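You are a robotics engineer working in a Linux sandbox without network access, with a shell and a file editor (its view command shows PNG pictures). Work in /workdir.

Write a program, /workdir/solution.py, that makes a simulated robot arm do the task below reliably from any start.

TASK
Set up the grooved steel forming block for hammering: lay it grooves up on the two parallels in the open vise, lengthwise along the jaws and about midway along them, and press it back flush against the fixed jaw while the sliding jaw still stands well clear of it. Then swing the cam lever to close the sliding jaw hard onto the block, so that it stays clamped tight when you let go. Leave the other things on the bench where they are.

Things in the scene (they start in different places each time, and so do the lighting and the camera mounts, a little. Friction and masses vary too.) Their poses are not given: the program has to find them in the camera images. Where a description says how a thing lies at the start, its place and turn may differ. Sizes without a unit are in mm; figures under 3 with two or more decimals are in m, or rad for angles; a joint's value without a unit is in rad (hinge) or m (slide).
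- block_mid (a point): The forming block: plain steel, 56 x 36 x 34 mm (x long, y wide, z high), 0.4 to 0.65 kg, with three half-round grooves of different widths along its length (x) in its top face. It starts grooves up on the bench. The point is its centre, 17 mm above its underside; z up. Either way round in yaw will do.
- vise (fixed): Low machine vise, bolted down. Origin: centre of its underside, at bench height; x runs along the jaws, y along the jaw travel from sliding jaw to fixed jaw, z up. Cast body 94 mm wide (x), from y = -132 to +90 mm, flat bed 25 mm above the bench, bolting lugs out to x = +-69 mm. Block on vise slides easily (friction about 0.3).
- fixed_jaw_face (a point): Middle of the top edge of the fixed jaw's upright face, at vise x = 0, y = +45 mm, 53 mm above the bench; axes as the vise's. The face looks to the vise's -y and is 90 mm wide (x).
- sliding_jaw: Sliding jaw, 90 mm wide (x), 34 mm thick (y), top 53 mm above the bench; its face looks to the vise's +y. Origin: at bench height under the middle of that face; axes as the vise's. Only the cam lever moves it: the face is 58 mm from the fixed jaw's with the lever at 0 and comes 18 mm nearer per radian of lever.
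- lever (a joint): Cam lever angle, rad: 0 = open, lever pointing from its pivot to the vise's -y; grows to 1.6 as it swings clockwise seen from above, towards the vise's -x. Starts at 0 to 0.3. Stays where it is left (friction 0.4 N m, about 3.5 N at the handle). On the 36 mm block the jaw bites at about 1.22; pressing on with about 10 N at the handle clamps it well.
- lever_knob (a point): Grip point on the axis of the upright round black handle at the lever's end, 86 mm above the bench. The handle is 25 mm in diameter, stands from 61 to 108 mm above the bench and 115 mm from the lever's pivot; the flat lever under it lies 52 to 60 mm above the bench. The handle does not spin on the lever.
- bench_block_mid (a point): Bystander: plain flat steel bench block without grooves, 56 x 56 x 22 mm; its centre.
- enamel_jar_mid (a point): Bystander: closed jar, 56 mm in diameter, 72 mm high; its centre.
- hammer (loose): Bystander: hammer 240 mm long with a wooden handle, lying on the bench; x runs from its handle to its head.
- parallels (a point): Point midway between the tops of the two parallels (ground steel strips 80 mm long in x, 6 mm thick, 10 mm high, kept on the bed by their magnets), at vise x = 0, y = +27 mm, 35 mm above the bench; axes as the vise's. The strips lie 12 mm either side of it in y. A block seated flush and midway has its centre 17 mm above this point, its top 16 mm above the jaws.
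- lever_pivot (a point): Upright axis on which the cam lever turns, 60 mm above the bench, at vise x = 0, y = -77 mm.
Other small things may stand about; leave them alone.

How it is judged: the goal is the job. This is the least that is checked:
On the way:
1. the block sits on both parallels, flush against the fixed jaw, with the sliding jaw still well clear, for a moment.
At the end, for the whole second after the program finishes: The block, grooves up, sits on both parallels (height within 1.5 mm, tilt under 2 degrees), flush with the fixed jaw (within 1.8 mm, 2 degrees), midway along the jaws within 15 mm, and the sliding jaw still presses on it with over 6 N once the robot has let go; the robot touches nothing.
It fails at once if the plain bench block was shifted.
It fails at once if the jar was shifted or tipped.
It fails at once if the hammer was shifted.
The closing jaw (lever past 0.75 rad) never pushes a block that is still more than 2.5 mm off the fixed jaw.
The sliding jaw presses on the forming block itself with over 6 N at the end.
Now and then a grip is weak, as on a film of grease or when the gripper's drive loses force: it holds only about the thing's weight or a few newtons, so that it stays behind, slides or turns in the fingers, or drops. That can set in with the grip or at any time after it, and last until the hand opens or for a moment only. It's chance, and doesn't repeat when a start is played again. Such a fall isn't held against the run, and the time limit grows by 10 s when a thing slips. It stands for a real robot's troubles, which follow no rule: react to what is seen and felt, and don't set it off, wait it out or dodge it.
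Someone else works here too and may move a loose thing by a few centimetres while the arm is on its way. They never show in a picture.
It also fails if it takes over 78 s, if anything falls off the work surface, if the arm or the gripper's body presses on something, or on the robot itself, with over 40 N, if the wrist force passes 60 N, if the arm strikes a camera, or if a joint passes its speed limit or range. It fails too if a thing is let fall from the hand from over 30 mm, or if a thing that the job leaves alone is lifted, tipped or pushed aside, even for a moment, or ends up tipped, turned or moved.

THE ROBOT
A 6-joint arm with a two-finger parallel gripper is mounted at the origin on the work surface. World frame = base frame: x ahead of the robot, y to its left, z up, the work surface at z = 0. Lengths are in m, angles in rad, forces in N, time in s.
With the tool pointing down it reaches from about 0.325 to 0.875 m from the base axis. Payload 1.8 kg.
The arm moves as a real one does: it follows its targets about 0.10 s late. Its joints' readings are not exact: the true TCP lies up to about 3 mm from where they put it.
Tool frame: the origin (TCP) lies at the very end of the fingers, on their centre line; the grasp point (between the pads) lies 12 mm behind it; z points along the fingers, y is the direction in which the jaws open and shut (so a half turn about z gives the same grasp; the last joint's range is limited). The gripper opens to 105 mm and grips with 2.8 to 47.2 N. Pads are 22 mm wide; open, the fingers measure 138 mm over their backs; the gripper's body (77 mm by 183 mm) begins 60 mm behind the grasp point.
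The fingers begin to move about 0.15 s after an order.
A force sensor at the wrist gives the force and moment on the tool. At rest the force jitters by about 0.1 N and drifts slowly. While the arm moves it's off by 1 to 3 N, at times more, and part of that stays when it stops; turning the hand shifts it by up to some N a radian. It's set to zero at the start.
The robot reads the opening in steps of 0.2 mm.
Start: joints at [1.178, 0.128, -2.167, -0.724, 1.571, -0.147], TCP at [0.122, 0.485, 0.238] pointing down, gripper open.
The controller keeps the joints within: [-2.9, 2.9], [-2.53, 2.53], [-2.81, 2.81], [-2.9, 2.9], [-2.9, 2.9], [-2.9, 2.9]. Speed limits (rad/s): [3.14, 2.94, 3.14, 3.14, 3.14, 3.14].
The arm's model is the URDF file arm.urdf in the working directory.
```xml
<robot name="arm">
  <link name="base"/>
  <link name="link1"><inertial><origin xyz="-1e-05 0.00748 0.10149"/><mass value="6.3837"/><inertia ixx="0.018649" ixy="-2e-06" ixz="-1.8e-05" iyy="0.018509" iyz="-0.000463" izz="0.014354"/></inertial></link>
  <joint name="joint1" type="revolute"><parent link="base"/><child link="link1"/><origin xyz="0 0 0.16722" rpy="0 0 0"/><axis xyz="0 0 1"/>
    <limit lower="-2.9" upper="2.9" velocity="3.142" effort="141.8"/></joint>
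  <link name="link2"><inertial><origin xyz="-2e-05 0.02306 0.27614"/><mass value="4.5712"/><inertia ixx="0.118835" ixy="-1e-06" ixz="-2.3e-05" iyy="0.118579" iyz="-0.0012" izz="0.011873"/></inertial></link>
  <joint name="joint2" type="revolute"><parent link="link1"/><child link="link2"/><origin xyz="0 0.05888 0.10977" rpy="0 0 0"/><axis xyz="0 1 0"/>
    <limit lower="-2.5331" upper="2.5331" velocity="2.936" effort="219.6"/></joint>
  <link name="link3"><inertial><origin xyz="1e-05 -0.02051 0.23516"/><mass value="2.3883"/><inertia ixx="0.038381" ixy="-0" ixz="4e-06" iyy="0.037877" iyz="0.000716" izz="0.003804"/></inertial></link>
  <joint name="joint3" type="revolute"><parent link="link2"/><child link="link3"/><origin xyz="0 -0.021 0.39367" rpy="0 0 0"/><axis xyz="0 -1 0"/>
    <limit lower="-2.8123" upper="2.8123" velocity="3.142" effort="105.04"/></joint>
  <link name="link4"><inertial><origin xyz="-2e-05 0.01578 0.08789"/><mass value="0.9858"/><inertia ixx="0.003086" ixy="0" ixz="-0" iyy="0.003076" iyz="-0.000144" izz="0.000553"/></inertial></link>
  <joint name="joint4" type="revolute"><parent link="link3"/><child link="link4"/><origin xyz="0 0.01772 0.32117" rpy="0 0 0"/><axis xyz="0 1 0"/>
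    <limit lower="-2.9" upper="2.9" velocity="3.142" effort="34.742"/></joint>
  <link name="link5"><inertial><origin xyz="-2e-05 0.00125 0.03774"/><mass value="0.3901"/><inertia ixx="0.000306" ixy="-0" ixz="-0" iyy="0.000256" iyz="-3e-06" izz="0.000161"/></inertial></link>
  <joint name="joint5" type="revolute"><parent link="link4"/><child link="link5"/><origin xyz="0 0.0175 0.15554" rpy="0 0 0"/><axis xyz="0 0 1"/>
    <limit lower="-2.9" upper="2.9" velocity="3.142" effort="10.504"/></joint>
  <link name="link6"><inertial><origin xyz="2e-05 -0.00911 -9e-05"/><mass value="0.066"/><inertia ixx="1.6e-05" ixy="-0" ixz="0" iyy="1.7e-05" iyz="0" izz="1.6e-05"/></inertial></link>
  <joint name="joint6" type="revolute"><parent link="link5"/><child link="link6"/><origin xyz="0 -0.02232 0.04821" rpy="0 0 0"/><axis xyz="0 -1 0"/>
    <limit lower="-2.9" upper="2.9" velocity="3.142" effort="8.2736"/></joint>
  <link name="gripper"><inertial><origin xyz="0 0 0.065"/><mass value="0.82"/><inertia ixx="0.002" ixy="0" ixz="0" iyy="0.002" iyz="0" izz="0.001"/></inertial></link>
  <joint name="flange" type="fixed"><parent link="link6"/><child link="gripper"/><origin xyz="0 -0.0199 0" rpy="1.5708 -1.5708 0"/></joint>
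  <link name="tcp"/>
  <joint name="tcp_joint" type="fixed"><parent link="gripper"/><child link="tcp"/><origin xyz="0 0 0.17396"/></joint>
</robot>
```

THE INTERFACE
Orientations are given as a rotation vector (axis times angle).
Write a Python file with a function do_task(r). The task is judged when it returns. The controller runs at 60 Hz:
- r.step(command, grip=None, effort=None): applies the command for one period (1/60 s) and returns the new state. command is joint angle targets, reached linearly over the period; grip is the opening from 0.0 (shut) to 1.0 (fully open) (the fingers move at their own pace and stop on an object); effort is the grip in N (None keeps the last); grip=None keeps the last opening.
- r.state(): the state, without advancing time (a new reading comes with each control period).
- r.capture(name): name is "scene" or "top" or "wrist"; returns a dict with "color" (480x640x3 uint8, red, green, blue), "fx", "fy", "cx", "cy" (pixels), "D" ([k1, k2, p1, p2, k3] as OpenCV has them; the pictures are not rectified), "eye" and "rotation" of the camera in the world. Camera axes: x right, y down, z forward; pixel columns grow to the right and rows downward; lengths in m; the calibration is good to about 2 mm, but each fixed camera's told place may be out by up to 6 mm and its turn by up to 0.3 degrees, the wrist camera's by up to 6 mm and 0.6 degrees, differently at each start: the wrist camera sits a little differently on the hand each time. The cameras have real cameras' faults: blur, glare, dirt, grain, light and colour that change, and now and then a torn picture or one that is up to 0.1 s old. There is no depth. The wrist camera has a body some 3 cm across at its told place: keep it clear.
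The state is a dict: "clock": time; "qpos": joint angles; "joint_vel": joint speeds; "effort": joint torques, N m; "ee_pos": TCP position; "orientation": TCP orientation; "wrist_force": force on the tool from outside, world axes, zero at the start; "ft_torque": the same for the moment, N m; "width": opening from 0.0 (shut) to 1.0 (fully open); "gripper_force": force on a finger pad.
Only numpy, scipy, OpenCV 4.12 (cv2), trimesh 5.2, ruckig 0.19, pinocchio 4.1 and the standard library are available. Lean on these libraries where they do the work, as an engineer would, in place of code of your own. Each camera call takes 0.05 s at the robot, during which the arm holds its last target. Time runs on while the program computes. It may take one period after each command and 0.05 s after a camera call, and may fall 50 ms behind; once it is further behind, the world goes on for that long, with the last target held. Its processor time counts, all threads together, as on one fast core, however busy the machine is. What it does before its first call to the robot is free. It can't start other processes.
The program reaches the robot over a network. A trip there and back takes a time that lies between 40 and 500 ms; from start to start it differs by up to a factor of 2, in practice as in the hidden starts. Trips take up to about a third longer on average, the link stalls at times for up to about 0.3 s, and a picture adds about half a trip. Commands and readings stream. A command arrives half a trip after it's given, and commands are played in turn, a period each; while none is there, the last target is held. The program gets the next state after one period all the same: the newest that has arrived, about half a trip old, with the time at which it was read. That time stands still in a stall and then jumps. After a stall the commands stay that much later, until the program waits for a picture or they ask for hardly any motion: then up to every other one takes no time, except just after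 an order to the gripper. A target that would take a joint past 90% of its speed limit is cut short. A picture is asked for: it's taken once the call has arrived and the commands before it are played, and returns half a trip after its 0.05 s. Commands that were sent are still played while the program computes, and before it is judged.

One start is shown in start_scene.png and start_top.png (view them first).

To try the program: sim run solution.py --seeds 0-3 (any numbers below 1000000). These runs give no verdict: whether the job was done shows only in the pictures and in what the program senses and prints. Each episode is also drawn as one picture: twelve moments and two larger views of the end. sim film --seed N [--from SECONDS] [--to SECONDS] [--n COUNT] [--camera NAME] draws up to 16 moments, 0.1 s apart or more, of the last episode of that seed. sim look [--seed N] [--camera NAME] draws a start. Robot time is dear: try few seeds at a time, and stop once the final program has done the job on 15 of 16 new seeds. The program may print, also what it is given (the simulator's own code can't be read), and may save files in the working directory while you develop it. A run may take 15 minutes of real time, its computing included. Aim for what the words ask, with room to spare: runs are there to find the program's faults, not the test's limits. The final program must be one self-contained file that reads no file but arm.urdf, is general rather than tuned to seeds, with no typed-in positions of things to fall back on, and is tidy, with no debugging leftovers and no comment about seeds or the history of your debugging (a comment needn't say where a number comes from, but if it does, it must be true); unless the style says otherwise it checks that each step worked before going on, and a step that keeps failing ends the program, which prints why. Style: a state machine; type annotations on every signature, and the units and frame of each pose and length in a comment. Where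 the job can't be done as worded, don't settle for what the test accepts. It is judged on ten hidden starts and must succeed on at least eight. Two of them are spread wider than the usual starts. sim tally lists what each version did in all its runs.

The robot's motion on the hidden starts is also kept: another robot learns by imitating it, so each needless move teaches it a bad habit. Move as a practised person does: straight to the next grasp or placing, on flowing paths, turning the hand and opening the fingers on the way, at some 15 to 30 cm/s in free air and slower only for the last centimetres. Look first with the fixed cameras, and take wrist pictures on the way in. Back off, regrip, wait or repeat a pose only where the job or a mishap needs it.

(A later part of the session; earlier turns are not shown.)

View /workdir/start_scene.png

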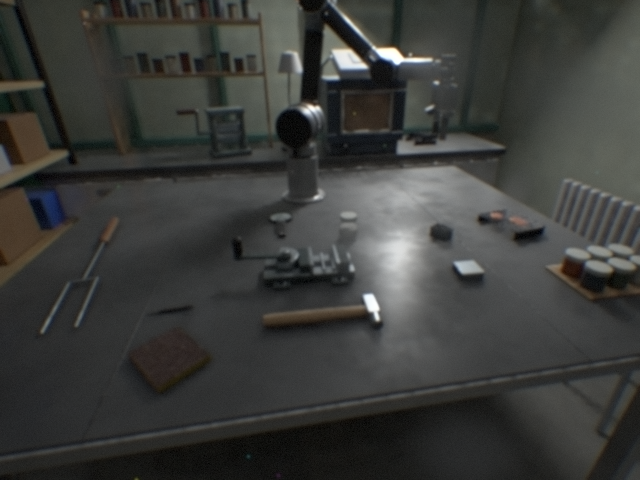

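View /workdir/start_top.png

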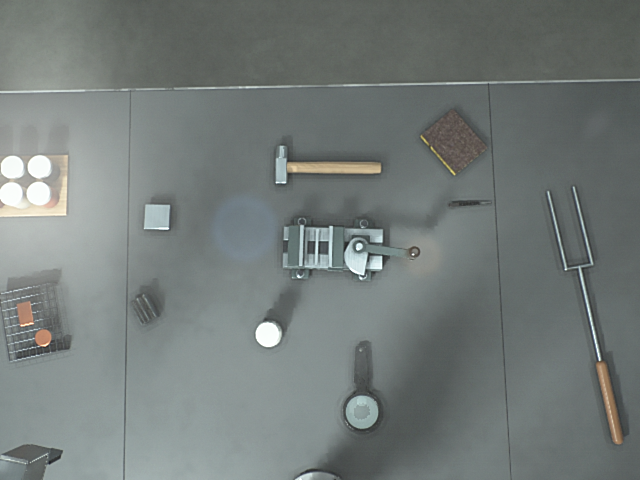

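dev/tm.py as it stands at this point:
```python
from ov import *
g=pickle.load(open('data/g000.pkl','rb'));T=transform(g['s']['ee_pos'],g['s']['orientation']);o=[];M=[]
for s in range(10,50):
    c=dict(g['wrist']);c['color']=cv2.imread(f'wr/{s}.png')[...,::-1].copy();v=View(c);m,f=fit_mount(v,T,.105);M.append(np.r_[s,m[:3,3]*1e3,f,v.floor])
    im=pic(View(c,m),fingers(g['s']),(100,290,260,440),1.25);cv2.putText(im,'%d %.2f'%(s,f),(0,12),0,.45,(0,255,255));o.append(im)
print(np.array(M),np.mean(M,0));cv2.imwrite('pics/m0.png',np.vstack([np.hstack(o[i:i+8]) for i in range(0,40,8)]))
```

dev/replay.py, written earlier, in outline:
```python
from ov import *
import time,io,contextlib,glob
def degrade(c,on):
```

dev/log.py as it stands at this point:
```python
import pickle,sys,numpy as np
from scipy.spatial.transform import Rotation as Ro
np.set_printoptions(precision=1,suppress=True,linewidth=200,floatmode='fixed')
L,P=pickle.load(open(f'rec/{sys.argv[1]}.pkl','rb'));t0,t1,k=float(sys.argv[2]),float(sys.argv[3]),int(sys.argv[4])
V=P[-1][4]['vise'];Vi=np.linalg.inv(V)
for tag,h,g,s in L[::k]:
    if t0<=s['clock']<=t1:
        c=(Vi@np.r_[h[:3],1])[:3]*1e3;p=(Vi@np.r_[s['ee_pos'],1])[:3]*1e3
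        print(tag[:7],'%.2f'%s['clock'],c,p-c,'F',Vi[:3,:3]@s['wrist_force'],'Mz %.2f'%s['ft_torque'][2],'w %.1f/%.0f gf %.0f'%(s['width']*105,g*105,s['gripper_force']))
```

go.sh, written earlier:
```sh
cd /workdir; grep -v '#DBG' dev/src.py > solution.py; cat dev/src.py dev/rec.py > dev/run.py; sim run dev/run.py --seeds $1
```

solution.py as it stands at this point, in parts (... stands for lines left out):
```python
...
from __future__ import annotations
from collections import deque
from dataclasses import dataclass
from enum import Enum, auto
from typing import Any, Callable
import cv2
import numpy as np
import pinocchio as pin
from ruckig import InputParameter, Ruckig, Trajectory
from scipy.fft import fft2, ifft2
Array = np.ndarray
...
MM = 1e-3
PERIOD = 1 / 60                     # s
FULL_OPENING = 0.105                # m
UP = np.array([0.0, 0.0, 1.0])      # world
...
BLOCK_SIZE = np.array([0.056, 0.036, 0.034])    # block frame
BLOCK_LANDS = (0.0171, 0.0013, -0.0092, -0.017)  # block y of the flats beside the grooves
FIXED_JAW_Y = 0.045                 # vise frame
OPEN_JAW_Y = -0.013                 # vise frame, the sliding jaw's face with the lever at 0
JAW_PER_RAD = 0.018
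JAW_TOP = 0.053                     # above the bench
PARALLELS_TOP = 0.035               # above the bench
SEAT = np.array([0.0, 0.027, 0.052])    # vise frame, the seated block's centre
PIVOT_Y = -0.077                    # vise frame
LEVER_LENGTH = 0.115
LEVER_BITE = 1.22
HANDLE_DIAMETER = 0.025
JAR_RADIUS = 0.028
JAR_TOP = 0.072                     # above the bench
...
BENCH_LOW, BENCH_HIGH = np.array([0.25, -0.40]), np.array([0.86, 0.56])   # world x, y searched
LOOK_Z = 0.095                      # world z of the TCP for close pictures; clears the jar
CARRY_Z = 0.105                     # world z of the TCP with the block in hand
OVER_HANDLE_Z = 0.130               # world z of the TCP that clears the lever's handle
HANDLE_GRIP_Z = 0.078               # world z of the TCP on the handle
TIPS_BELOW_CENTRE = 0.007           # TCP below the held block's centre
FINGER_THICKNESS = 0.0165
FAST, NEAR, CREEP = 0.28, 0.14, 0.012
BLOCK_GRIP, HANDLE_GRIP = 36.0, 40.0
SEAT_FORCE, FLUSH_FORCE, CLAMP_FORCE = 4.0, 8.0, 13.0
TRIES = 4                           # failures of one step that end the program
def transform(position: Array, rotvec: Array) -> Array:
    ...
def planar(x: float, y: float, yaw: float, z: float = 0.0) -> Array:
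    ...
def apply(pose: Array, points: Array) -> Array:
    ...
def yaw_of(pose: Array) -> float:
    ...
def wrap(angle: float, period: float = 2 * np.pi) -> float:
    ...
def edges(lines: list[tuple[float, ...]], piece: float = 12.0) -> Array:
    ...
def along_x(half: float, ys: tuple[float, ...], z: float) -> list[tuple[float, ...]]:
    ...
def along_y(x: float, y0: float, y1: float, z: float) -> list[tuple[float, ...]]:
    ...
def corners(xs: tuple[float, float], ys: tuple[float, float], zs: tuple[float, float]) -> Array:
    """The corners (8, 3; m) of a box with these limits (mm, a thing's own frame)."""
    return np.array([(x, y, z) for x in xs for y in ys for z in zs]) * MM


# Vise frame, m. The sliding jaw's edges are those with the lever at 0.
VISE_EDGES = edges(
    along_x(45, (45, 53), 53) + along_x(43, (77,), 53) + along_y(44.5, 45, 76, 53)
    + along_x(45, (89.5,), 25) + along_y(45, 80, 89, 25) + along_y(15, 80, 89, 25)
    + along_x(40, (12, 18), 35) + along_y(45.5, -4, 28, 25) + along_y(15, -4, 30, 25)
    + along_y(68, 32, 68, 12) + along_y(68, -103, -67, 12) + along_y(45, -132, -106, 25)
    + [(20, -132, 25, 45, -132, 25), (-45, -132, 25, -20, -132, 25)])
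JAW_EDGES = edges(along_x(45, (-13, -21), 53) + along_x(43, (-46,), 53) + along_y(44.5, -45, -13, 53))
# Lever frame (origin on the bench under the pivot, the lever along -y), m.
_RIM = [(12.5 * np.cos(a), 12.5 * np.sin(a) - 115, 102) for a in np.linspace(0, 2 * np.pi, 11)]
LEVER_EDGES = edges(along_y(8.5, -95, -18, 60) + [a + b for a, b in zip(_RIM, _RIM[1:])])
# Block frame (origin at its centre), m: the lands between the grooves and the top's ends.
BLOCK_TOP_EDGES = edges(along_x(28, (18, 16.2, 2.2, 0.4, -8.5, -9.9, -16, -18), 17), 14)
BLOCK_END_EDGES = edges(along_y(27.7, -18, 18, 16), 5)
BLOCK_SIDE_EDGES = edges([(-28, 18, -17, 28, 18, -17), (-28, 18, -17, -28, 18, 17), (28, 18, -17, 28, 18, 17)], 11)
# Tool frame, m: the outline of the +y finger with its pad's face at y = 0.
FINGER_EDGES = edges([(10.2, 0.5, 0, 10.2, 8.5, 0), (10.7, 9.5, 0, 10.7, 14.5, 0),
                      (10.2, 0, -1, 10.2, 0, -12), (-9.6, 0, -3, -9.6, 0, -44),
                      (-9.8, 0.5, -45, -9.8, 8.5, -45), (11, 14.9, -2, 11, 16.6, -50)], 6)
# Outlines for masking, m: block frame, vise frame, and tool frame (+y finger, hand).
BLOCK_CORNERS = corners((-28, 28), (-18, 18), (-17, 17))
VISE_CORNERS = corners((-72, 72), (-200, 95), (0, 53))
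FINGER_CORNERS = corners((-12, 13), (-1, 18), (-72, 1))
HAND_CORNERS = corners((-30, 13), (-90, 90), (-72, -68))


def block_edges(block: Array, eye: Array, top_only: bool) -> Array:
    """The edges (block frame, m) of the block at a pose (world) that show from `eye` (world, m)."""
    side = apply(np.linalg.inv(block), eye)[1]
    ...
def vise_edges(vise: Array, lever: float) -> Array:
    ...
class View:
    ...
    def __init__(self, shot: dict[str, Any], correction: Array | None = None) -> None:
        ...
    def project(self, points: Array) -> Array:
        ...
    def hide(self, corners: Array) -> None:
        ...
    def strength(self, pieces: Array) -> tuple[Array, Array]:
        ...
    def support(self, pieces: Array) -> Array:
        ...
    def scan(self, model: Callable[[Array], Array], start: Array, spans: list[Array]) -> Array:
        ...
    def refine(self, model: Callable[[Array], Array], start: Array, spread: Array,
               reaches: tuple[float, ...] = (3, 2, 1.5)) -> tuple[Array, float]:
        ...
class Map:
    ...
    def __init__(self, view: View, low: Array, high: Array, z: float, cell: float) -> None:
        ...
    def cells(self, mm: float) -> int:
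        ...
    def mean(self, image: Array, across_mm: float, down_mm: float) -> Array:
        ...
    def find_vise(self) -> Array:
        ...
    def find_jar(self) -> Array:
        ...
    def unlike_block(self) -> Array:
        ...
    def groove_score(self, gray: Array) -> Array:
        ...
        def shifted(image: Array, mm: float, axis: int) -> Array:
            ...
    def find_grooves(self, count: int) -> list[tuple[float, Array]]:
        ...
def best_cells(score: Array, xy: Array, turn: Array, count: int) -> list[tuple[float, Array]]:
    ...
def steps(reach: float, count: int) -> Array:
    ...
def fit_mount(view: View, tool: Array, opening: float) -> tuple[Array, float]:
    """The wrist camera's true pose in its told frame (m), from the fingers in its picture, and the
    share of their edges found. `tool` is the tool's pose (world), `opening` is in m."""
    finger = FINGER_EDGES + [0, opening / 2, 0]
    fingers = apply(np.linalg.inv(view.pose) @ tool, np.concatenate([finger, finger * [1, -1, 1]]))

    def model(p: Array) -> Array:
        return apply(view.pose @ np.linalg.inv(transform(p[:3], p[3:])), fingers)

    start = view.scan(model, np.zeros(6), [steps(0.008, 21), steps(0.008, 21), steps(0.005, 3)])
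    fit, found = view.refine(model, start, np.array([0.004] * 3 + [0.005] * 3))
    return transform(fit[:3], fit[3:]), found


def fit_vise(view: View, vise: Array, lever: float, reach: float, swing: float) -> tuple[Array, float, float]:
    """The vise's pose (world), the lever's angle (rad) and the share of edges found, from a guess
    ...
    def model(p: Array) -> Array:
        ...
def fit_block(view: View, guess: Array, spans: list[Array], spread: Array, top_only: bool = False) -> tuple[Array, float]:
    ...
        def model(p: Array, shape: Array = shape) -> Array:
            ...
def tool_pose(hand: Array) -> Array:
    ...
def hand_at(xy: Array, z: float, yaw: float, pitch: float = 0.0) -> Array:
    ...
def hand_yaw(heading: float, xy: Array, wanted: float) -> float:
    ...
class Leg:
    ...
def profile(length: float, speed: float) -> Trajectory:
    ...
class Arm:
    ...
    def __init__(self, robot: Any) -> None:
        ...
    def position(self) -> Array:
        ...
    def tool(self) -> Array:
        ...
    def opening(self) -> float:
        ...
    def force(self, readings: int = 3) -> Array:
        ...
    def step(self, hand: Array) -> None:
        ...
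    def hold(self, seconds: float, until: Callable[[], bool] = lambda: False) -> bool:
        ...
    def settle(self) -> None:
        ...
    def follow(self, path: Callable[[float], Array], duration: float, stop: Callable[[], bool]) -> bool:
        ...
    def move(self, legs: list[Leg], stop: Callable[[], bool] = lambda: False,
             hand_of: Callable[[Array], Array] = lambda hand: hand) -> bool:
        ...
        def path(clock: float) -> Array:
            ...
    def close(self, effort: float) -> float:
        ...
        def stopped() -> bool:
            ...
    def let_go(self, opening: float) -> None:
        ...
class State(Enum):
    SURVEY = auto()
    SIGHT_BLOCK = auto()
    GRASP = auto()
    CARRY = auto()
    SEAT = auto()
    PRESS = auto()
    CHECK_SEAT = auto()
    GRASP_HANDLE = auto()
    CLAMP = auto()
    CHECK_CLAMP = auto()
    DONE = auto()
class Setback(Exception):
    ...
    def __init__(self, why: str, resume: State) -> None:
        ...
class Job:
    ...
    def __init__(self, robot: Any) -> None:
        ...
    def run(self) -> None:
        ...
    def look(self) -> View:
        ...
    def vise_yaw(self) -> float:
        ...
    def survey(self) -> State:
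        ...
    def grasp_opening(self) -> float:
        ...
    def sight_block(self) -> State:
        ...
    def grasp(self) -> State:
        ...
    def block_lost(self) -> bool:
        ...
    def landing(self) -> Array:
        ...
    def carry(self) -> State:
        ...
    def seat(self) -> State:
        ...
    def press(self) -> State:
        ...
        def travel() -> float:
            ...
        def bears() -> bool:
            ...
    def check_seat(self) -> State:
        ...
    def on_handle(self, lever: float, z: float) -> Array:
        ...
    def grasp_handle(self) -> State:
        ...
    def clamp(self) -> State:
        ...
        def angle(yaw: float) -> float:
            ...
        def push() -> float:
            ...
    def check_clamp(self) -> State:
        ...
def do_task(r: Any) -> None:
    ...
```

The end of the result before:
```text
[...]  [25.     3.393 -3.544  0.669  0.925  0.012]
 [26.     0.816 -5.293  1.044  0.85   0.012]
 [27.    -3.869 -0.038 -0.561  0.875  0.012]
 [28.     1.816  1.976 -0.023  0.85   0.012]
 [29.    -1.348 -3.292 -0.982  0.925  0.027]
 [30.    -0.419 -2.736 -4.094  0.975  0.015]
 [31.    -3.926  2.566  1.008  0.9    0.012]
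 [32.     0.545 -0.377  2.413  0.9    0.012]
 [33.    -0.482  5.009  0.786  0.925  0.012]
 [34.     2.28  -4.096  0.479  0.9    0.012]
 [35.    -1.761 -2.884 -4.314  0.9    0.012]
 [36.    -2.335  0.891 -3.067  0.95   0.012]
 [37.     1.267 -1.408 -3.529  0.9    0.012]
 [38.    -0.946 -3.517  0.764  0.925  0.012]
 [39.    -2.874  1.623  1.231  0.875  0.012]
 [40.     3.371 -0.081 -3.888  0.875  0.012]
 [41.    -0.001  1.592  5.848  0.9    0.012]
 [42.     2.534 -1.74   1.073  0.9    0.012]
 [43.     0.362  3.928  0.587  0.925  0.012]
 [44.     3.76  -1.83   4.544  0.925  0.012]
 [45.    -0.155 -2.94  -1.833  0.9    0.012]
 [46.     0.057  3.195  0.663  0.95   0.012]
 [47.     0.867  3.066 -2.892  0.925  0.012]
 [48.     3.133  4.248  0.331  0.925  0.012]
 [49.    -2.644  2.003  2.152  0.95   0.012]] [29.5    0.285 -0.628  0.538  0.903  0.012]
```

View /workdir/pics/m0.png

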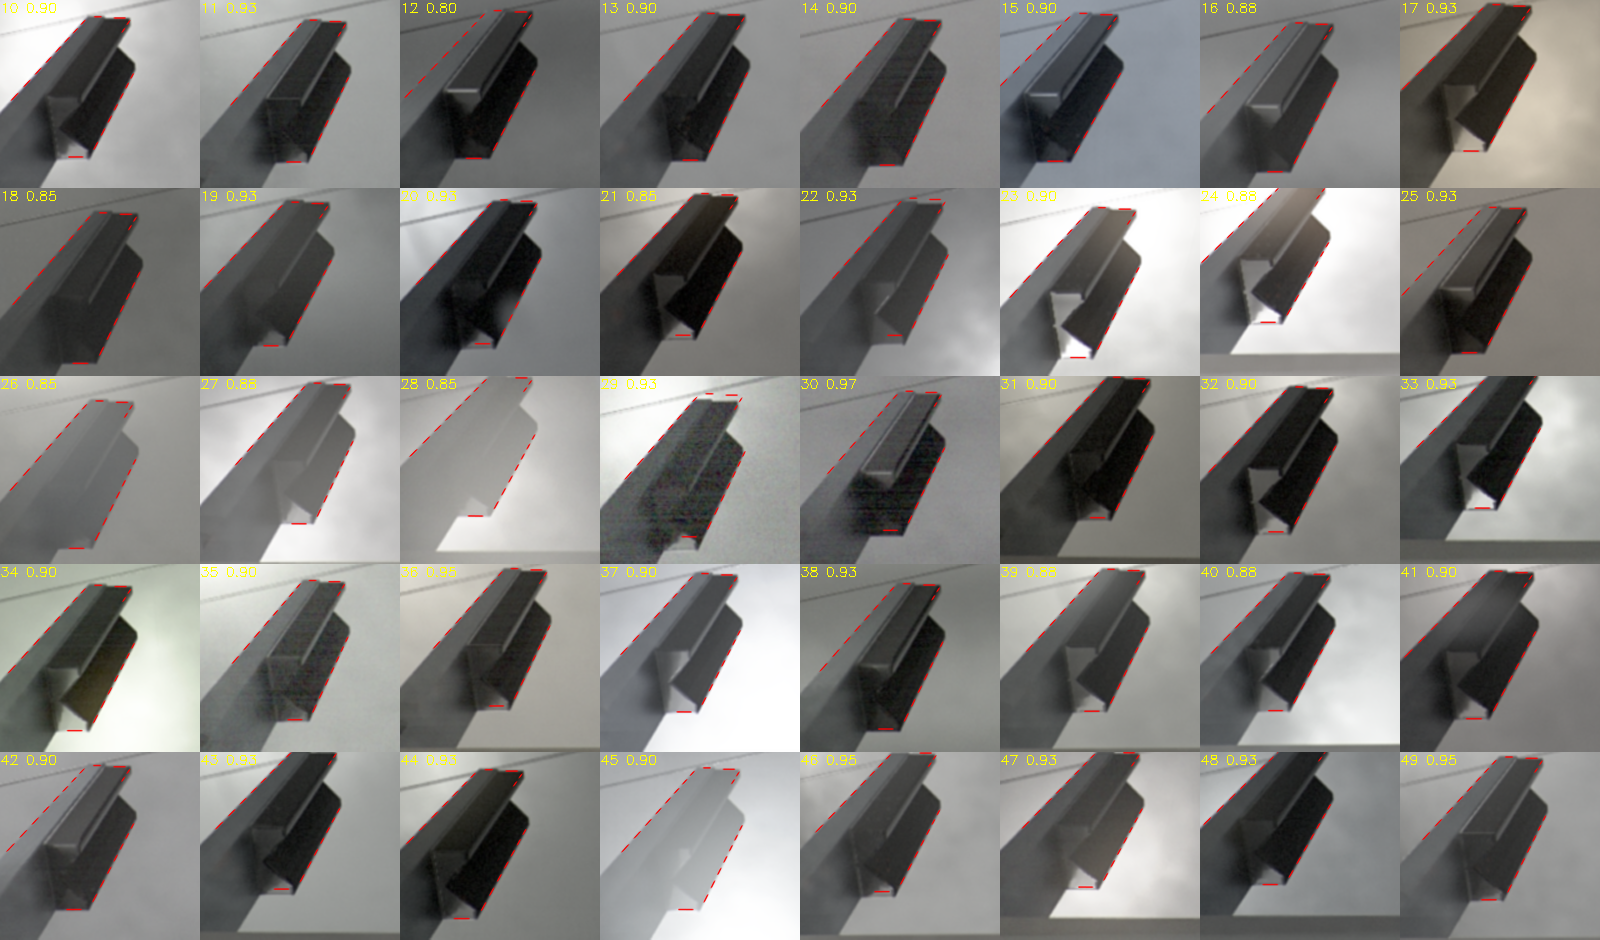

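```bash
cd /workdir; python3 - <<'E'
s=open('dev/src.py').read()
def rep(a,b,n=1):
    global s
    assert s.count(a)==n,(s.count(a),a); s=s.replace(a,b)
a=s.index("FINGER_EDGES = edges(");b=s.index("# Outlines for masking")
s=s[:a]+'''FINGER_EDGES = np.concatenate([
    edges([(10.2, 0.5, 0, 10.2, 8.5, 0), (10.7, 9.5, 0, 10.7, 14.5, 0), (-9.8, 0.5, -45, -9.8, 8.5, -45)], 2.7),
    edges([(10.2, 0, -1, 10.2, 0, -12), (-9.6, 0, -3, -9.6, 0, -44), (11, 14.9, -2, 11, 16.6, -50)], 10)])
'''+s[b:]
rep('''    start = view.scan(model, np.zeros(6), [steps(0.008, 21), steps(0.008, 21), steps(0.005, 3)])
''','''    start = view.scan(model, np.zeros(6), [steps(0.008, 27), steps(0.008, 27), steps(0.006, 7)])
''')
rep("corners((-12, 13), (-1, 18), (-72, 1))","corners((-12, 13), (1.5, 18), (-72, 1))")
rep("if fit[1] > 0.68:","if fit[1] > 0.75:")
rep('''                fits += [fit_block(view, guess @ top @ transform(np.zeros(3), [lean, 0, 0]) @ np.linalg.inv(top),
                                   [steps(0.008, 5), steps(0.004, 11), NONE, NONE, NONE, steps(0.08, 7)],
                                   np.array([0.004, 0.003, 0.002, 0.005 + abs(lean) / 5, 0.01, 0.05]), top_only=True)
                         for lean in leans]
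''','''                for lean in leans:
                    block, support = fit_block(
                        view, guess @ top @ transform(np.zeros(3), [lean, 0, 0]) @ np.linalg.inv(top),
                        [steps(0.008, 5), steps(0.004, 11), NONE, NONE, NONE, steps(0.08, 7)],
                        np.array([0.004, 0.003, 0.002, 0.005 + abs(lean) / 5, 0.01, 0.05]), top_only=True)
                    fits.append((block, support * (0.9 if lean else 1.0)))      # level is likelier
''')
rep("BLOCK_SUPPORT, EDGES_FOUND = 0.3, 0.5","BLOCK_SUPPORT, EDGES_FOUND = 0.25, 0.45")
open('dev/src.py','w').write(s)
E
python3 dev/replay.py 0 0 1 2 3 4 5 6 7 | sed 's/\[0[^]]*, [^]]*\]//';python3 dev/tm.py | tail -1
```

View /workdir/pics/m0.png

```text
0 M 0.89 0.4 | block 0.87 [0.8] 0.0 | H 0.87 1.8 0.01 V 0.1 0.88 | block 0.31 [ 2. -0.  0.]0.00 S 0.83 0.81 gap 0.56 | E 0.56 1.22 | 
1 M 0.94 0.7 | block 0.79 [0.74] 0.2 | H 0.81 0.8 0.01 V 0.1 0.73 | block 0.26 [ 0. -1. -1.]0.00 S 0.72 0.8  gap 0.15 | E 0.71 1.24 | 
2 M 0.97 0.3 | block 0.94 [0.81] 0.1 | H 0.85 2.2 0.01 V 0.3 0.91 | block 0.38 [ 2. -1. -2.]0.00 S 0.72 0.84 gap -0.53 | E 0.72 1.24 | 
3 M 0.86 0.5 | block 0.96 [0.76] 0.1 | H 0.76 1.6 0.01 V 0.2 0.87 | block 0.25 [ 3. -1. -1.]0.00 S 0.78 0.73 gap -0.21 | E 0.66 1.23 | 
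4 M 0.86 0.1 | block 0.83 [0.68] 0.2 | H 0.76 1.9 0.00 V 0.1 0.85 | block 0.24 [ 2. -1. -2.]0.00 S 0.58 0.73 gap 0.19 | E 0.65 1.23 | 
5 M 0.86 0.4 | block 0.84 [0.74] 0.1 | block 0.81 [0.75] 0.1 | H 0.84 5.4 -0.06 V 0.1 0.79 | block 0.28 [ 1. -1. -1.]0.00 S 0.8 0.74  gap 0.40 | E 0.69 1.22 | 
6 M 0.89 0.1 | block 0.97 [0.7] 0.2 | H 0.79 2.0 -0.01 V 0.3 0.66 | block 0.31 [ 0. -1. -1.]0.00 S 0.75 0.84 gap 0.10 | E 0.75 1.24 | 
7 M 0.92 0.2 | block 0.96 [0.74] 0.1 | H 0.82 2.6 0.00 V 0.2 0.78 | block 0.27 [ 3. -1. -1.]0.00 S 0.71 0.89 gap -0.17 | E 0.69 1.23 | 
 [49.    -2.536  1.839  2.31   0.917  0.012]] [29.5    0.204 -0.918  1.085  0.887  0.012]
```

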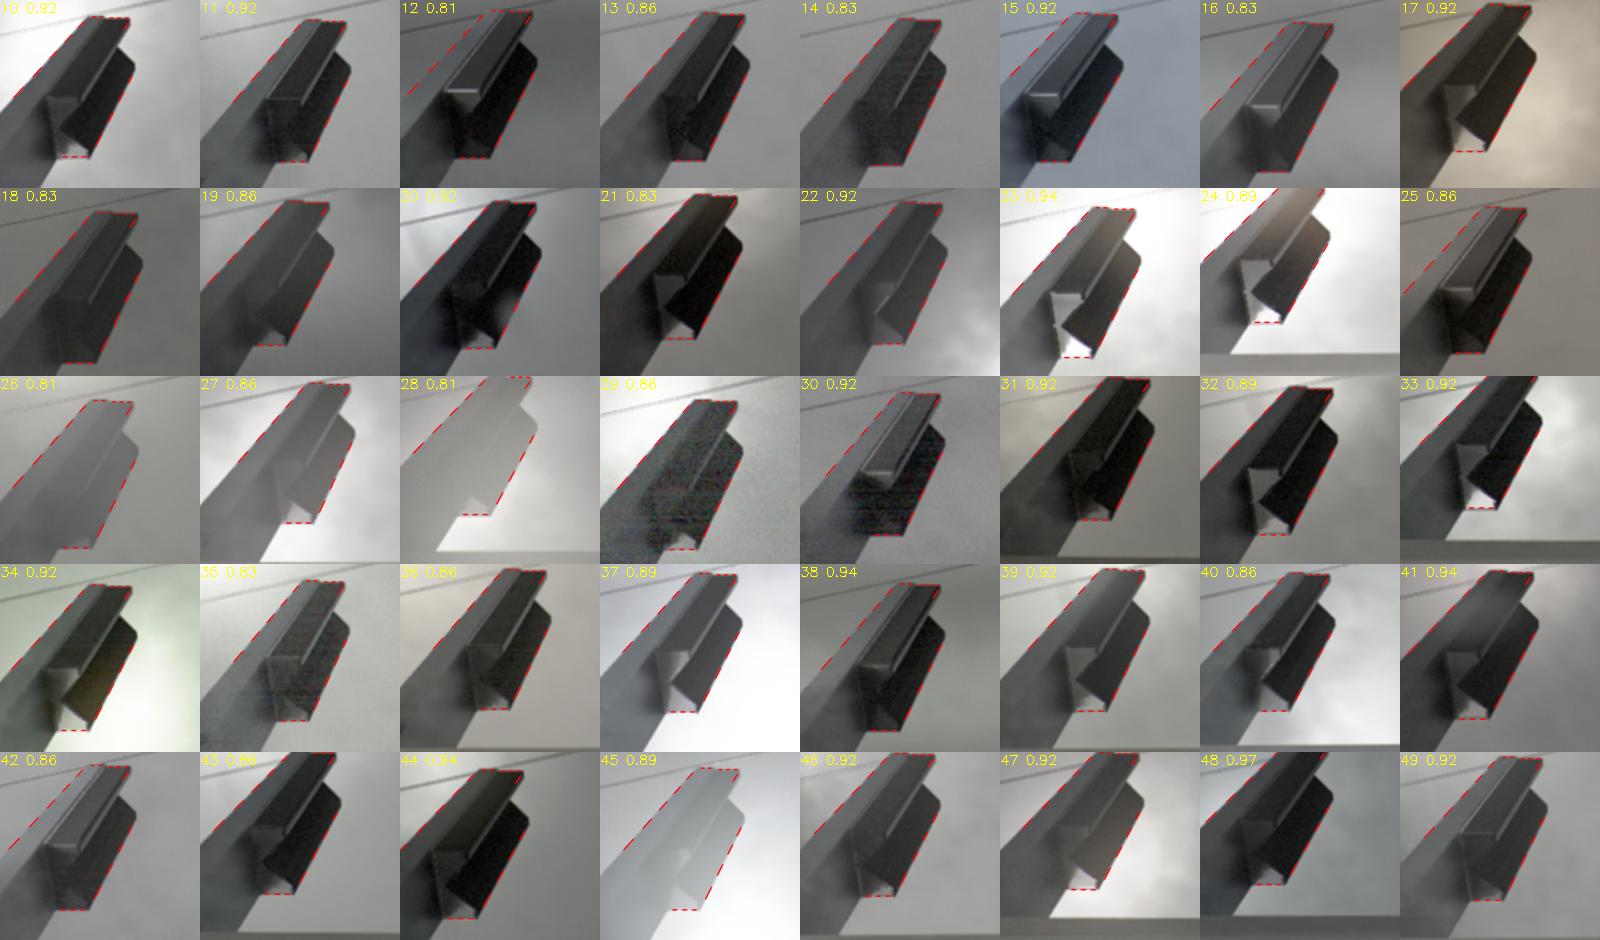

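```bash
cd /workdir; bash dev/go.sh 26,28,29,45,72,74,76,102 | grep -v drawn
```

```text
seed 26: ran (16.71 s, 0.45 s of it while the program computed)
  peaks (forces smoothed over 0.04 s; joint_speed as a share of its limit): {'wrist_N': 23.72, 'joint_speed': 0.48}
  printed:
    mount [ 0.614 -5.506  1.105] 0.8333333333333334
    top [ 0.599 -0.127] 0.094 0.075 0.91
    top block [0.424 0.33 ] 0.26 [0.397 0.095]
    block 0.87 [0.76]
       moved [ 2.897 -3.618 -1.648] 0.066 [-0.001  0.001  1.   ]
    held 0.72 [ 0.521 -0.29  -8.039] [ 0.009 -0.    -1.   ]
    vise 0.81 [7.357 0.402 0.072] -0.013
    down True 8.3 [ 0.719 -0.227 -0.303] 0.0
    back True 9.2167 5.8 0.3 [  2.462 -16.325   4.413] 0.05569903189066058
    fit_seated 0.7 0.74 [ 3.566 -0.369 -0.438]
    seated 3.6 0.15 -0.002
    clamp True 14.0333 1.213 19.5 29.3 [  9.158 -17.205 -13.045]
    end 0.8 1.22
    The block is seated and clamped.
    rec 12 survey 0.0 | sight_block 0.3 | grasp 2.7 | carry 4.0 | sight_vise 6.6 | seat 6.8 | press 8.3 | check_seat 9.6 | reach_handle 10.5 | clamp 12.2 | check_clamp 14.4
seed 28: ran (16.12 s, 0.36 s of it while the program computed)
  peaks (forces smoothed over 0.04 s; joint_speed as a share of its limit): {'wrist_N': 29.12, 'joint_speed': 0.52}
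  printed:
    mount [ 2.022  1.971 -0.778] 0.8055555555555556
    top [0.509 0.015] -0.258 0.051 0.93
    top block [0.478 0.258] 0.72 [0.391 0.113]
    block 0.82 [0.68]
       moved [ 2.471 -4.996 -0.293] 0.001 [-0.  0.  1.]
    held 0.68 [ 0.093 -0.128 -6.99 ] [ 0.002 -0.001 -1.   ]
    vise 0.6 [ 2.061 -2.832 -0.204] -0.018
    down True 7.425 [ 0.624 -0.243 -1.175] 0.0
    back True 8.5083 5.6 -0.8 [ -1.804 -20.264  24.863] 0.05569903189066058
    fit_seated 0.67 0.77 [ 9.039 -0.382 -0.949]
    seated 9.0 -0.05 -0.006
    clamp True 13.4917 1.21 17.8 29.3 [ -1.2   -17.951  -7.508]
    end 0.7 1.232
    The block is seated and clamped.
    rec 13 survey 0.0 | sight_block 0.2 | grasp 2.7 | carry 4.0 | sight_vise 5.8 | seat 6.0 | press 7.4 | check_seat 8.9 | reach_handle 9.8 | clamp 11.5 | check_clamp 13.8
seed 29: ran (16.82 s, 0.38 s of it while the program computed)
  peaks (forces smoothed over 0.04 s; joint_speed as a share of its limit): {'wrist_N': 22.09, 'joint_speed': 0.48}
  printed:
    mount [-1.116 -4.546  2.726] 0.8611111111111112
    top [ 0.492 -0.089] -0.139 0.278 0.91
    top block [0.546 0.248] 0.36 [0.433 0.113]
    block 0.65 [0.58]
       moved [-0.095  7.096 -0.4  ] -0.063 [-0. -0.  1.]
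    held 0.61 [ 0.023 -0.245 -7.118] [ 0.007 -0.    -1.   ]
    vise 0.79 [ 0.809  1.536 -0.236] -0.013
    down True 7.9833 [-0.535 -1.212 -1.504] 0.0
    back True 8.8583 6.8 -0.5 [  5.471 -17.965  13.023] 0.05569903189066058
    fit_seated 0.59 0.81 [ 0.759 -0.407 -1.374]
    seated 0.7 -0.27 -0.007
    clamp True 14.2 1.212 19.3 29.3 [  4.263 -18.844 -12.918]
    end 0.65 1.225
    The block is seated and clamped.
    rec 11 survey 0.0 | sight_block 0.2 | grasp 3.0 | carry 4.2 | sight_vise 6.4 | seat 6.6 | press 8.0 | check_seat 9.7 | reach_handle 10.8 | clamp 12.5 | check_clamp 14.5
seed 45: ran (16.99 s, 0.46 s of it while the program computed)
  peaks (forces smoothed over 0.04 s; joint_speed as a share of its limit): {'wrist_N': 27.87, 'joint_speed': 0.47}
  printed:
    mount [-0.081 -2.782 -1.783] 0.8888888888888888
    top [ 0.493 -0.126] 0.151 0.017 0.96
    top block [0.464 0.26 ] 0.28 [0.397 0.095]
    block 0.77 [0.67]
       moved [-8.689  9.345  0.827] -0.104 [ 0.001 -0.001  1.   ]
    held 0.73 [ 0.022 -0.29  -7.846] [-0.    -0.001 -1.   ]
    vise 0.71 [-4.721  7.154 -0.153] -0.013
    down True 8.525 [ 1.321 -0.907  1.999] 0.0
    back True 9.3167 6.6 -0.2 [  5.435 -21.886  -5.744] 0.05569903189066058
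    fit_seated 0.73 0.8 [ 0.931 -0.937 -1.156]
    seated 0.9 0.36 -0.003
    clamp True 14.2083 1.216 21.9 29.3 [  7.176 -20.959 -17.036]
    end 0.61 1.246
    The block is seated and clamped.
    rec 14 survey 0.0 | sight_block 0.3 | grasp 3.0 | carry 4.5 | sight_vise 6.9 | seat 7.2 | press 8.5 | check_seat 9.6 | reach_handle 10.6 | clamp 12.3 | check_clamp 14.5
seed 72: ran (16.76 s, 0.23 s of it while the program computed)
  peaks (forces smoothed over 0.04 s; joint_speed as a share of its limit): {'wrist_N': 25.19, 'joint_speed': 0.48}; upsets: ['block was moved 23 mm at 1.6 s']
  printed:
    mount [-1.12   0.919  5.492] 0.8055555555555556
    top [ 0.577 -0.175] -0.219 0.297 0.9
    top block [0.498 0.25 ] 0.25 [0.409 0.08 ]
    block 0.61 [0.73]
       moved [12.651 16.894  1.262] -0.048 [0. 0. 1.]
    held 0.84 [ 0.277 -0.474 -8.512] [ 0.002 -0.001 -1.   ]
    vise 0.82 [-5.9    4.611  1.012] -0.014
    down True 8.6083 [ 0.077 -1.683 -1.608] 0.0
    back True 9.475 7.1 -1.2 [  3.465 -17.051  10.367] 0.05569903189066058
    fit_seated 0.77 0.73 [ 8.11  -0.158  0.094]
    seated 8.1 0.2 -0.004
    clamp True 14.1083 1.206 19.8 29.3 [  3.716 -19.441 -14.491]
    end 0.69 1.22
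    The block is seated and clamped.
    rec 15 survey 0.0 | sight_block 0.2 | grasp 2.8 | carry 4.4 | sight_vise 6.9 | seat 7.2 | press 8.6 | check_seat 9.8 | reach_handle 10.8 | clamp 12.5 | check_clamp 14.4
seed 74: ran (17.06 s, 0.31 s of it while the program computed)
  peaks (forces smoothed over 0.04 s; joint_speed as a share of its limit): {'wrist_N': 26.67, 'joint_speed': 0.47}
  printed:
    mount [-0.365  2.632 -1.781] 0.8888888888888888
    top [ 0.623 -0.085] 0.072 0.079 0.94
    top block [0.48 0.2 ] 0.63 [0.448 0.125]
    block 0.78 [0.79]
       moved [ 3.596  9.587 -0.808] -0.02 [0.    0.001 1.   ]
    held 0.84 [ 2.356  0.049 -9.292] [ 0.002 -0.001 -1.   ]
    vise 0.9 [ 4.748 10.167  0.586] -0.012
    down True 8.5083 [ 0.688 -0.149 -0.222] 0.0
    back True 9.425 5.7 0.7 [  2.541 -17.075  10.857] 0.05569903189066058
    fit_seated 0.78 0.81 [ 2.938 -0.263 -0.124]
    seated 2.9 0.21 -0.001
    clamp True 14.3667 1.217 20.6 29.3 [ 11.838 -17.318 -16.265]
    end 0.67 1.222
    The block is seated and clamped.
    rec 16 survey 0.0 | sight_block 0.3 | grasp 3.0 | carry 4.4 | sight_vise 6.8 | seat 7.2 | press 8.5 | check_seat 9.8 | reach_handle 10.8 | clamp 12.4 | check_clamp 14.7
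seed 76: ran (26.73 s, 0.83 s of it while the program computed)
  peaks (forces smoothed over 0.04 s; joint_speed as a share of its limit): {'wrist_N': 1.96, 'joint_speed': 0.6}; upsets: ['block was moved 20 mm at 1.9 s']
  printed:
    mount [ 3.056 -2.49   2.131] 0.8888888888888888
    top [ 0.605 -0.051] 0.106 0.231 0.93
    top block [0.448 0.388] 0.13 [0.379 0.089]
    block 0.12 []
    block 0.11 []
    2.7 s, SIGHT_BLOCK: no block with its grooves up shows in the wrist picture
    top block [ 0.826 -0.304] 0.15 [0.379 0.089]
    block 0.27 []
    block 0.29 []
    10.1 s, SIGHT_BLOCK: no block with its grooves up shows in the wrist picture
    top block [ 0.348 -0.362] 0.15 [0.379 0.089]
    block 0.13 []
    block 0.13 []
    19.0 s, SIGHT_BLOCK: no block with its grooves up shows in the wrist picture
    top block [0.408 0.382] 0.15 [0.379 0.089]
    block 0.11 []
    block 0.13 []
    25.4 s, SIGHT_BLOCK: no block with its grooves up shows in the wrist picture
    Giving up: SIGHT_BLOCK failed 4 times.
    rec 18 survey 0.0 | sight_block 0.2 | stand_back 2.7 | survey 4.8 | sight_block 4.9 | stand_back 10.1 | survey 14.6 | sight_block 14.8 | stand_back 19.0 | survey 22.7 | sight_block 22.9
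seed 102: ran (17.07 s, 0.23 s of it while the program computed)
  peaks (forces smoothed over 0.04 s; joint_speed as a share of its limit): {'wrist_N': 22.16, 'joint_speed': 0.5}; upsets: ['block was moved 26 mm at 1.7 s']
  printed:
    mount [ 0.979  3.142 -4.104] 0.8888888888888888
    top [ 0.567 -0.01 ] -0.124 0.271 0.94
    top block [0.41  0.182] 0.26 [0.397 0.095]
    block 0.77 [0.69]
       moved [-29.573   3.876  -1.611] -0.104 [-0.001  0.001  1.   ]
    held 0.76 [ 1.49  -0.229 -8.361] [ 0.01  0.   -1.  ]
    vise 0.73 [-5.715 -2.415  0.653] -0.003
    down True 7.9083 [ 0.645 -0.277 -0.552] 0.0
    back True 9.075 5.7 1.9 [  6.069 -10.959  10.713] 0.05569903189066058
    fit_seated 0.74 0.79 [ 0.115  0.206 -0.243]
    seated 0.1 -0.32 -0.001
    clamp True 14.4083 1.226 18.1 29.3 [  7.432 -16.883 -11.334]
    end 0.77 1.224
    The block is seated and clamped.
    rec 17 survey 0.0 | sight_block 0.2 | grasp 2.7 | carry 4.3 | sight_vise 6.2 | seat 6.6 | press 7.9 | check_seat 9.5 | reach_handle 10.4 | clamp 12.4 | check_clamp 14.8
8 run
```

```bash
cd /workdir; cat > dev/ov2.py <<'E'
from replay import *
o=[]
for k in sys.argv[1:]:
    L,P=pickle.load(open(f'rec/{k}.pkl','rb'))
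    for i,(tag,n,c,s,j) in enumerate(P):
        if tag=='check_seat':
            v,T=look(c,s,j);b=P[i+1][4]['block'];o.append(pic(View(c,j['mount']),apply(b,block_edges(b,v.pose[:3,3],True)),(210,200,450,380),2.5))
o+=[o[0]*0]*(-len(o)%3);cv2.imwrite('pics/m0.png',np.vstack([np.hstack(o[i:i+3]) for i in range(0,len(o),3)]))
E
python3 dev/ov2.py 12 13 14 15 16 11; python3 dev/log.py 14 7.9 9.7 3
```

View /workdir/pics/m0.png

```text
seat 7.93 [ 0.3 21.5 51.6] [ 1.3 -6.4 23.1] F [ 1.0  0.3 -3.2] Mz -0.02 w 55.7/0 gf 36
seat 7.98 [ 0.3 21.5 49.3] [ 1.0 -6.3 18.2] F [ 0.2 -0.3 -1.5] Mz -0.01 w 55.7/0 gf 36
seat 8.03 [ 0.3 21.5 48.1] [ 0.6 -6.1 12.4] F [-1.0  0.2 -3.4] Mz -0.00 w 55.7/0 gf 36
seat 8.09 [ 0.3 21.5 47.3] [-0.1 -5.7  5.9] F [-1.3  1.3 -4.6] Mz -0.01 w 55.7/0 gf 36
seat 8.14 [ 0.3 21.5 46.7] [-0.5 -5.2  2.2] F [-0.4  1.1 -5.6] Mz -0.01 w 55.7/0 gf 36
seat 8.19 [ 0.3 21.5 46.1] [-0.8 -4.3  0.5] F [-0.2  0.3 -5.3] Mz -0.01 w 55.7/0 gf 36
seat 8.24 [ 0.3 21.5 45.5] [-0.6 -3.4  0.5] F [-3.1  0.4 -1.0] Mz -0.01 w 55.7/0 gf 33
seat 8.29 [ 0.3 21.5 44.9] [-0.1 -2.8  1.6] F [-0.5  0.6 -4.3] Mz -0.01 w 55.7/0 gf 36
seat 8.33 [ 0.3 21.5 44.3] [ 0.3 -2.3  2.5] F [-0.3  0.6 -4.2] Mz -0.01 w 55.7/0 gf 36
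seat 8.39 [ 0.3 21.5 43.7] [ 0.8 -1.8  3.5] F [-0.6  0.6 -3.9] Mz -0.00 w 55.7/0 gf 36
seat 8.43 [ 0.3 21.5 43.1] [ 1.0 -1.5  3.9] F [-0.2  0.5 -3.6] Mz 0.02 w 55.7/0 gf 36
seat 8.48 [ 0.3 21.5 42.5] [ 1.0 -1.1  3.9] F [-0.4 -0.4 -3.6] Mz 0.00 w 55.7/0 gf 36
press 8.53 [ 0.3 21.5 42.1] [ 1.3 -1.1  4.0] F [-4.5  1.7 12.1] Mz 0.01 w 55.7/0 gf 36
press 8.58 [ 0.3 21.7 42.4] [ 1.8 -1.5  3.7] F [-6.4  1.9 17.5] Mz -0.01 w 55.7/0 gf 36
press 8.64 [ 0.3 22.5 43.4] [ 2.2 -2.4  2.6] F [-8.1  2.9 21.9] Mz -0.04 w 55.7/0 gf 36
press 8.69 [ 0.3 23.4 44.9] [ 2.4 -3.4  1.0] F [-8.9  2.6 24.9] Mz -0.03 w 55.7/0 gf 36
press 8.73 [ 0.3 24.3 46.2] [ 2.4 -4.3 -0.4] F [-8.7  0.9 23.7] Mz -0.02 w 55.7/0 gf 36
press 8.78 [ 0.3 25.2 46.9] [ 2.5 -5.2 -1.0] F [-6.4 -2.2 20.4] Mz 0.06 w 55.7/0 gf 36
press 8.83 [ 0.3 26.1 47.0] [ 2.6 -6.0 -1.1] F [-3.9 -4.5 15.4] Mz 0.08 w 55.7/0 gf 36
press 8.88 [ 0.3 27.0 47.0] [ 2.6 -5.9 -0.9] F [ 1.6 -1.5  1.1] Mz 0.02 w 55.7/0 gf 36
press 8.93 [ 0.3 27.9 47.0] [ 2.0 -5.5 -1.0] F [ 0.3 -1.4  1.1] Mz 0.02 w 55.7/0 gf 36
press 8.98 [ 0.3 28.8 47.0] [ 1.4 -5.0 -1.0] F [-0.2 -1.7  1.5] Mz 0.01 w 55.7/0 gf 36
press 9.03 [ 0.3 29.7 47.0] [ 0.9 -4.5 -1.1] F [ 0.3 -1.7  0.8] Mz -0.03 w 55.7/0 gf 36
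press 9.09 [ 0.3 30.6 47.0] [ 0.5 -4.0 -1.0] F [ 0.9 -0.8 -0.7] Mz -0.03 w 55.7/0 gf 36
press 9.13 [ 0.3 31.2 47.0] [ 0.3 -4.6 -0.8] F [  2.6 -15.0  -8.1] Mz 0.07 w 55.7/0 gf 36
press 9.18 [ 0.3 31.2 47.0] [ 0.3 -4.5 -0.6] F [  3.3 -16.6  -8.3] Mz 0.13 w 55.7/0 gf 36
press 9.24 [ 0.3 31.2 47.0] [ 0.2 -4.5 -0.5] F [  4.3 -20.2  -8.8] Mz 0.16 w 55.7/0 gf 36
press 9.28 [ 0.3 31.2 47.0] [ 0.2 -4.5 -0.4] F [  4.8 -21.8  -9.7] Mz 0.17 w 55.7/0 gf 36
press 9.33 [ 0.3 31.2 47.0] [ 0.2 -4.5 -0.4] F [  4.7 -22.5  -9.7] Mz 0.21 w 55.7/78 gf 36
press 9.39 [ 0.3 31.0 46.9] [ 0.2 -4.2 -0.4] F [  4.5 -22.6  -9.7] Mz 0.25 w 55.7/78 gf 36
press 9.43 [ 0.3 30.0 46.8] [ 0.1 -3.3 -0.3] F [  4.6 -22.6  -9.4] Mz 0.24 w 55.7/78 gf 36
press 9.48 [ 0.4 28.6 46.7] [ 0.1 -1.9 -0.2] F [  4.5 -22.5  -9.5] Mz 0.25 w 55.7/78 gf 36
press 9.53 [ 0.5 27.3 46.6] [ 0.0 -0.6 -0.0] F [  4.5 -22.6  -9.7] Mz 0.24 w 55.7/78 gf 36
press 9.58 [ 0.5 26.8 46.5] [ 0.2  1.6 -0.2] F [ 1.4  5.1 -1.5] Mz -0.01 w 56.9/78 gf 0
press 9.63 [ 0.5 26.7 46.5] [ 0.1  2.1 -0.4] F [-0.0 -0.4 -0.1] Mz -0.02 w 63.3/78 gf 0
check_s 9.68 [ 0.5 26.7 46.6] [ 0.1  2.2 -0.5] F [ 0.5 -0.1  0.8] Mz -0.02 w 71.6/78 gf 0
```

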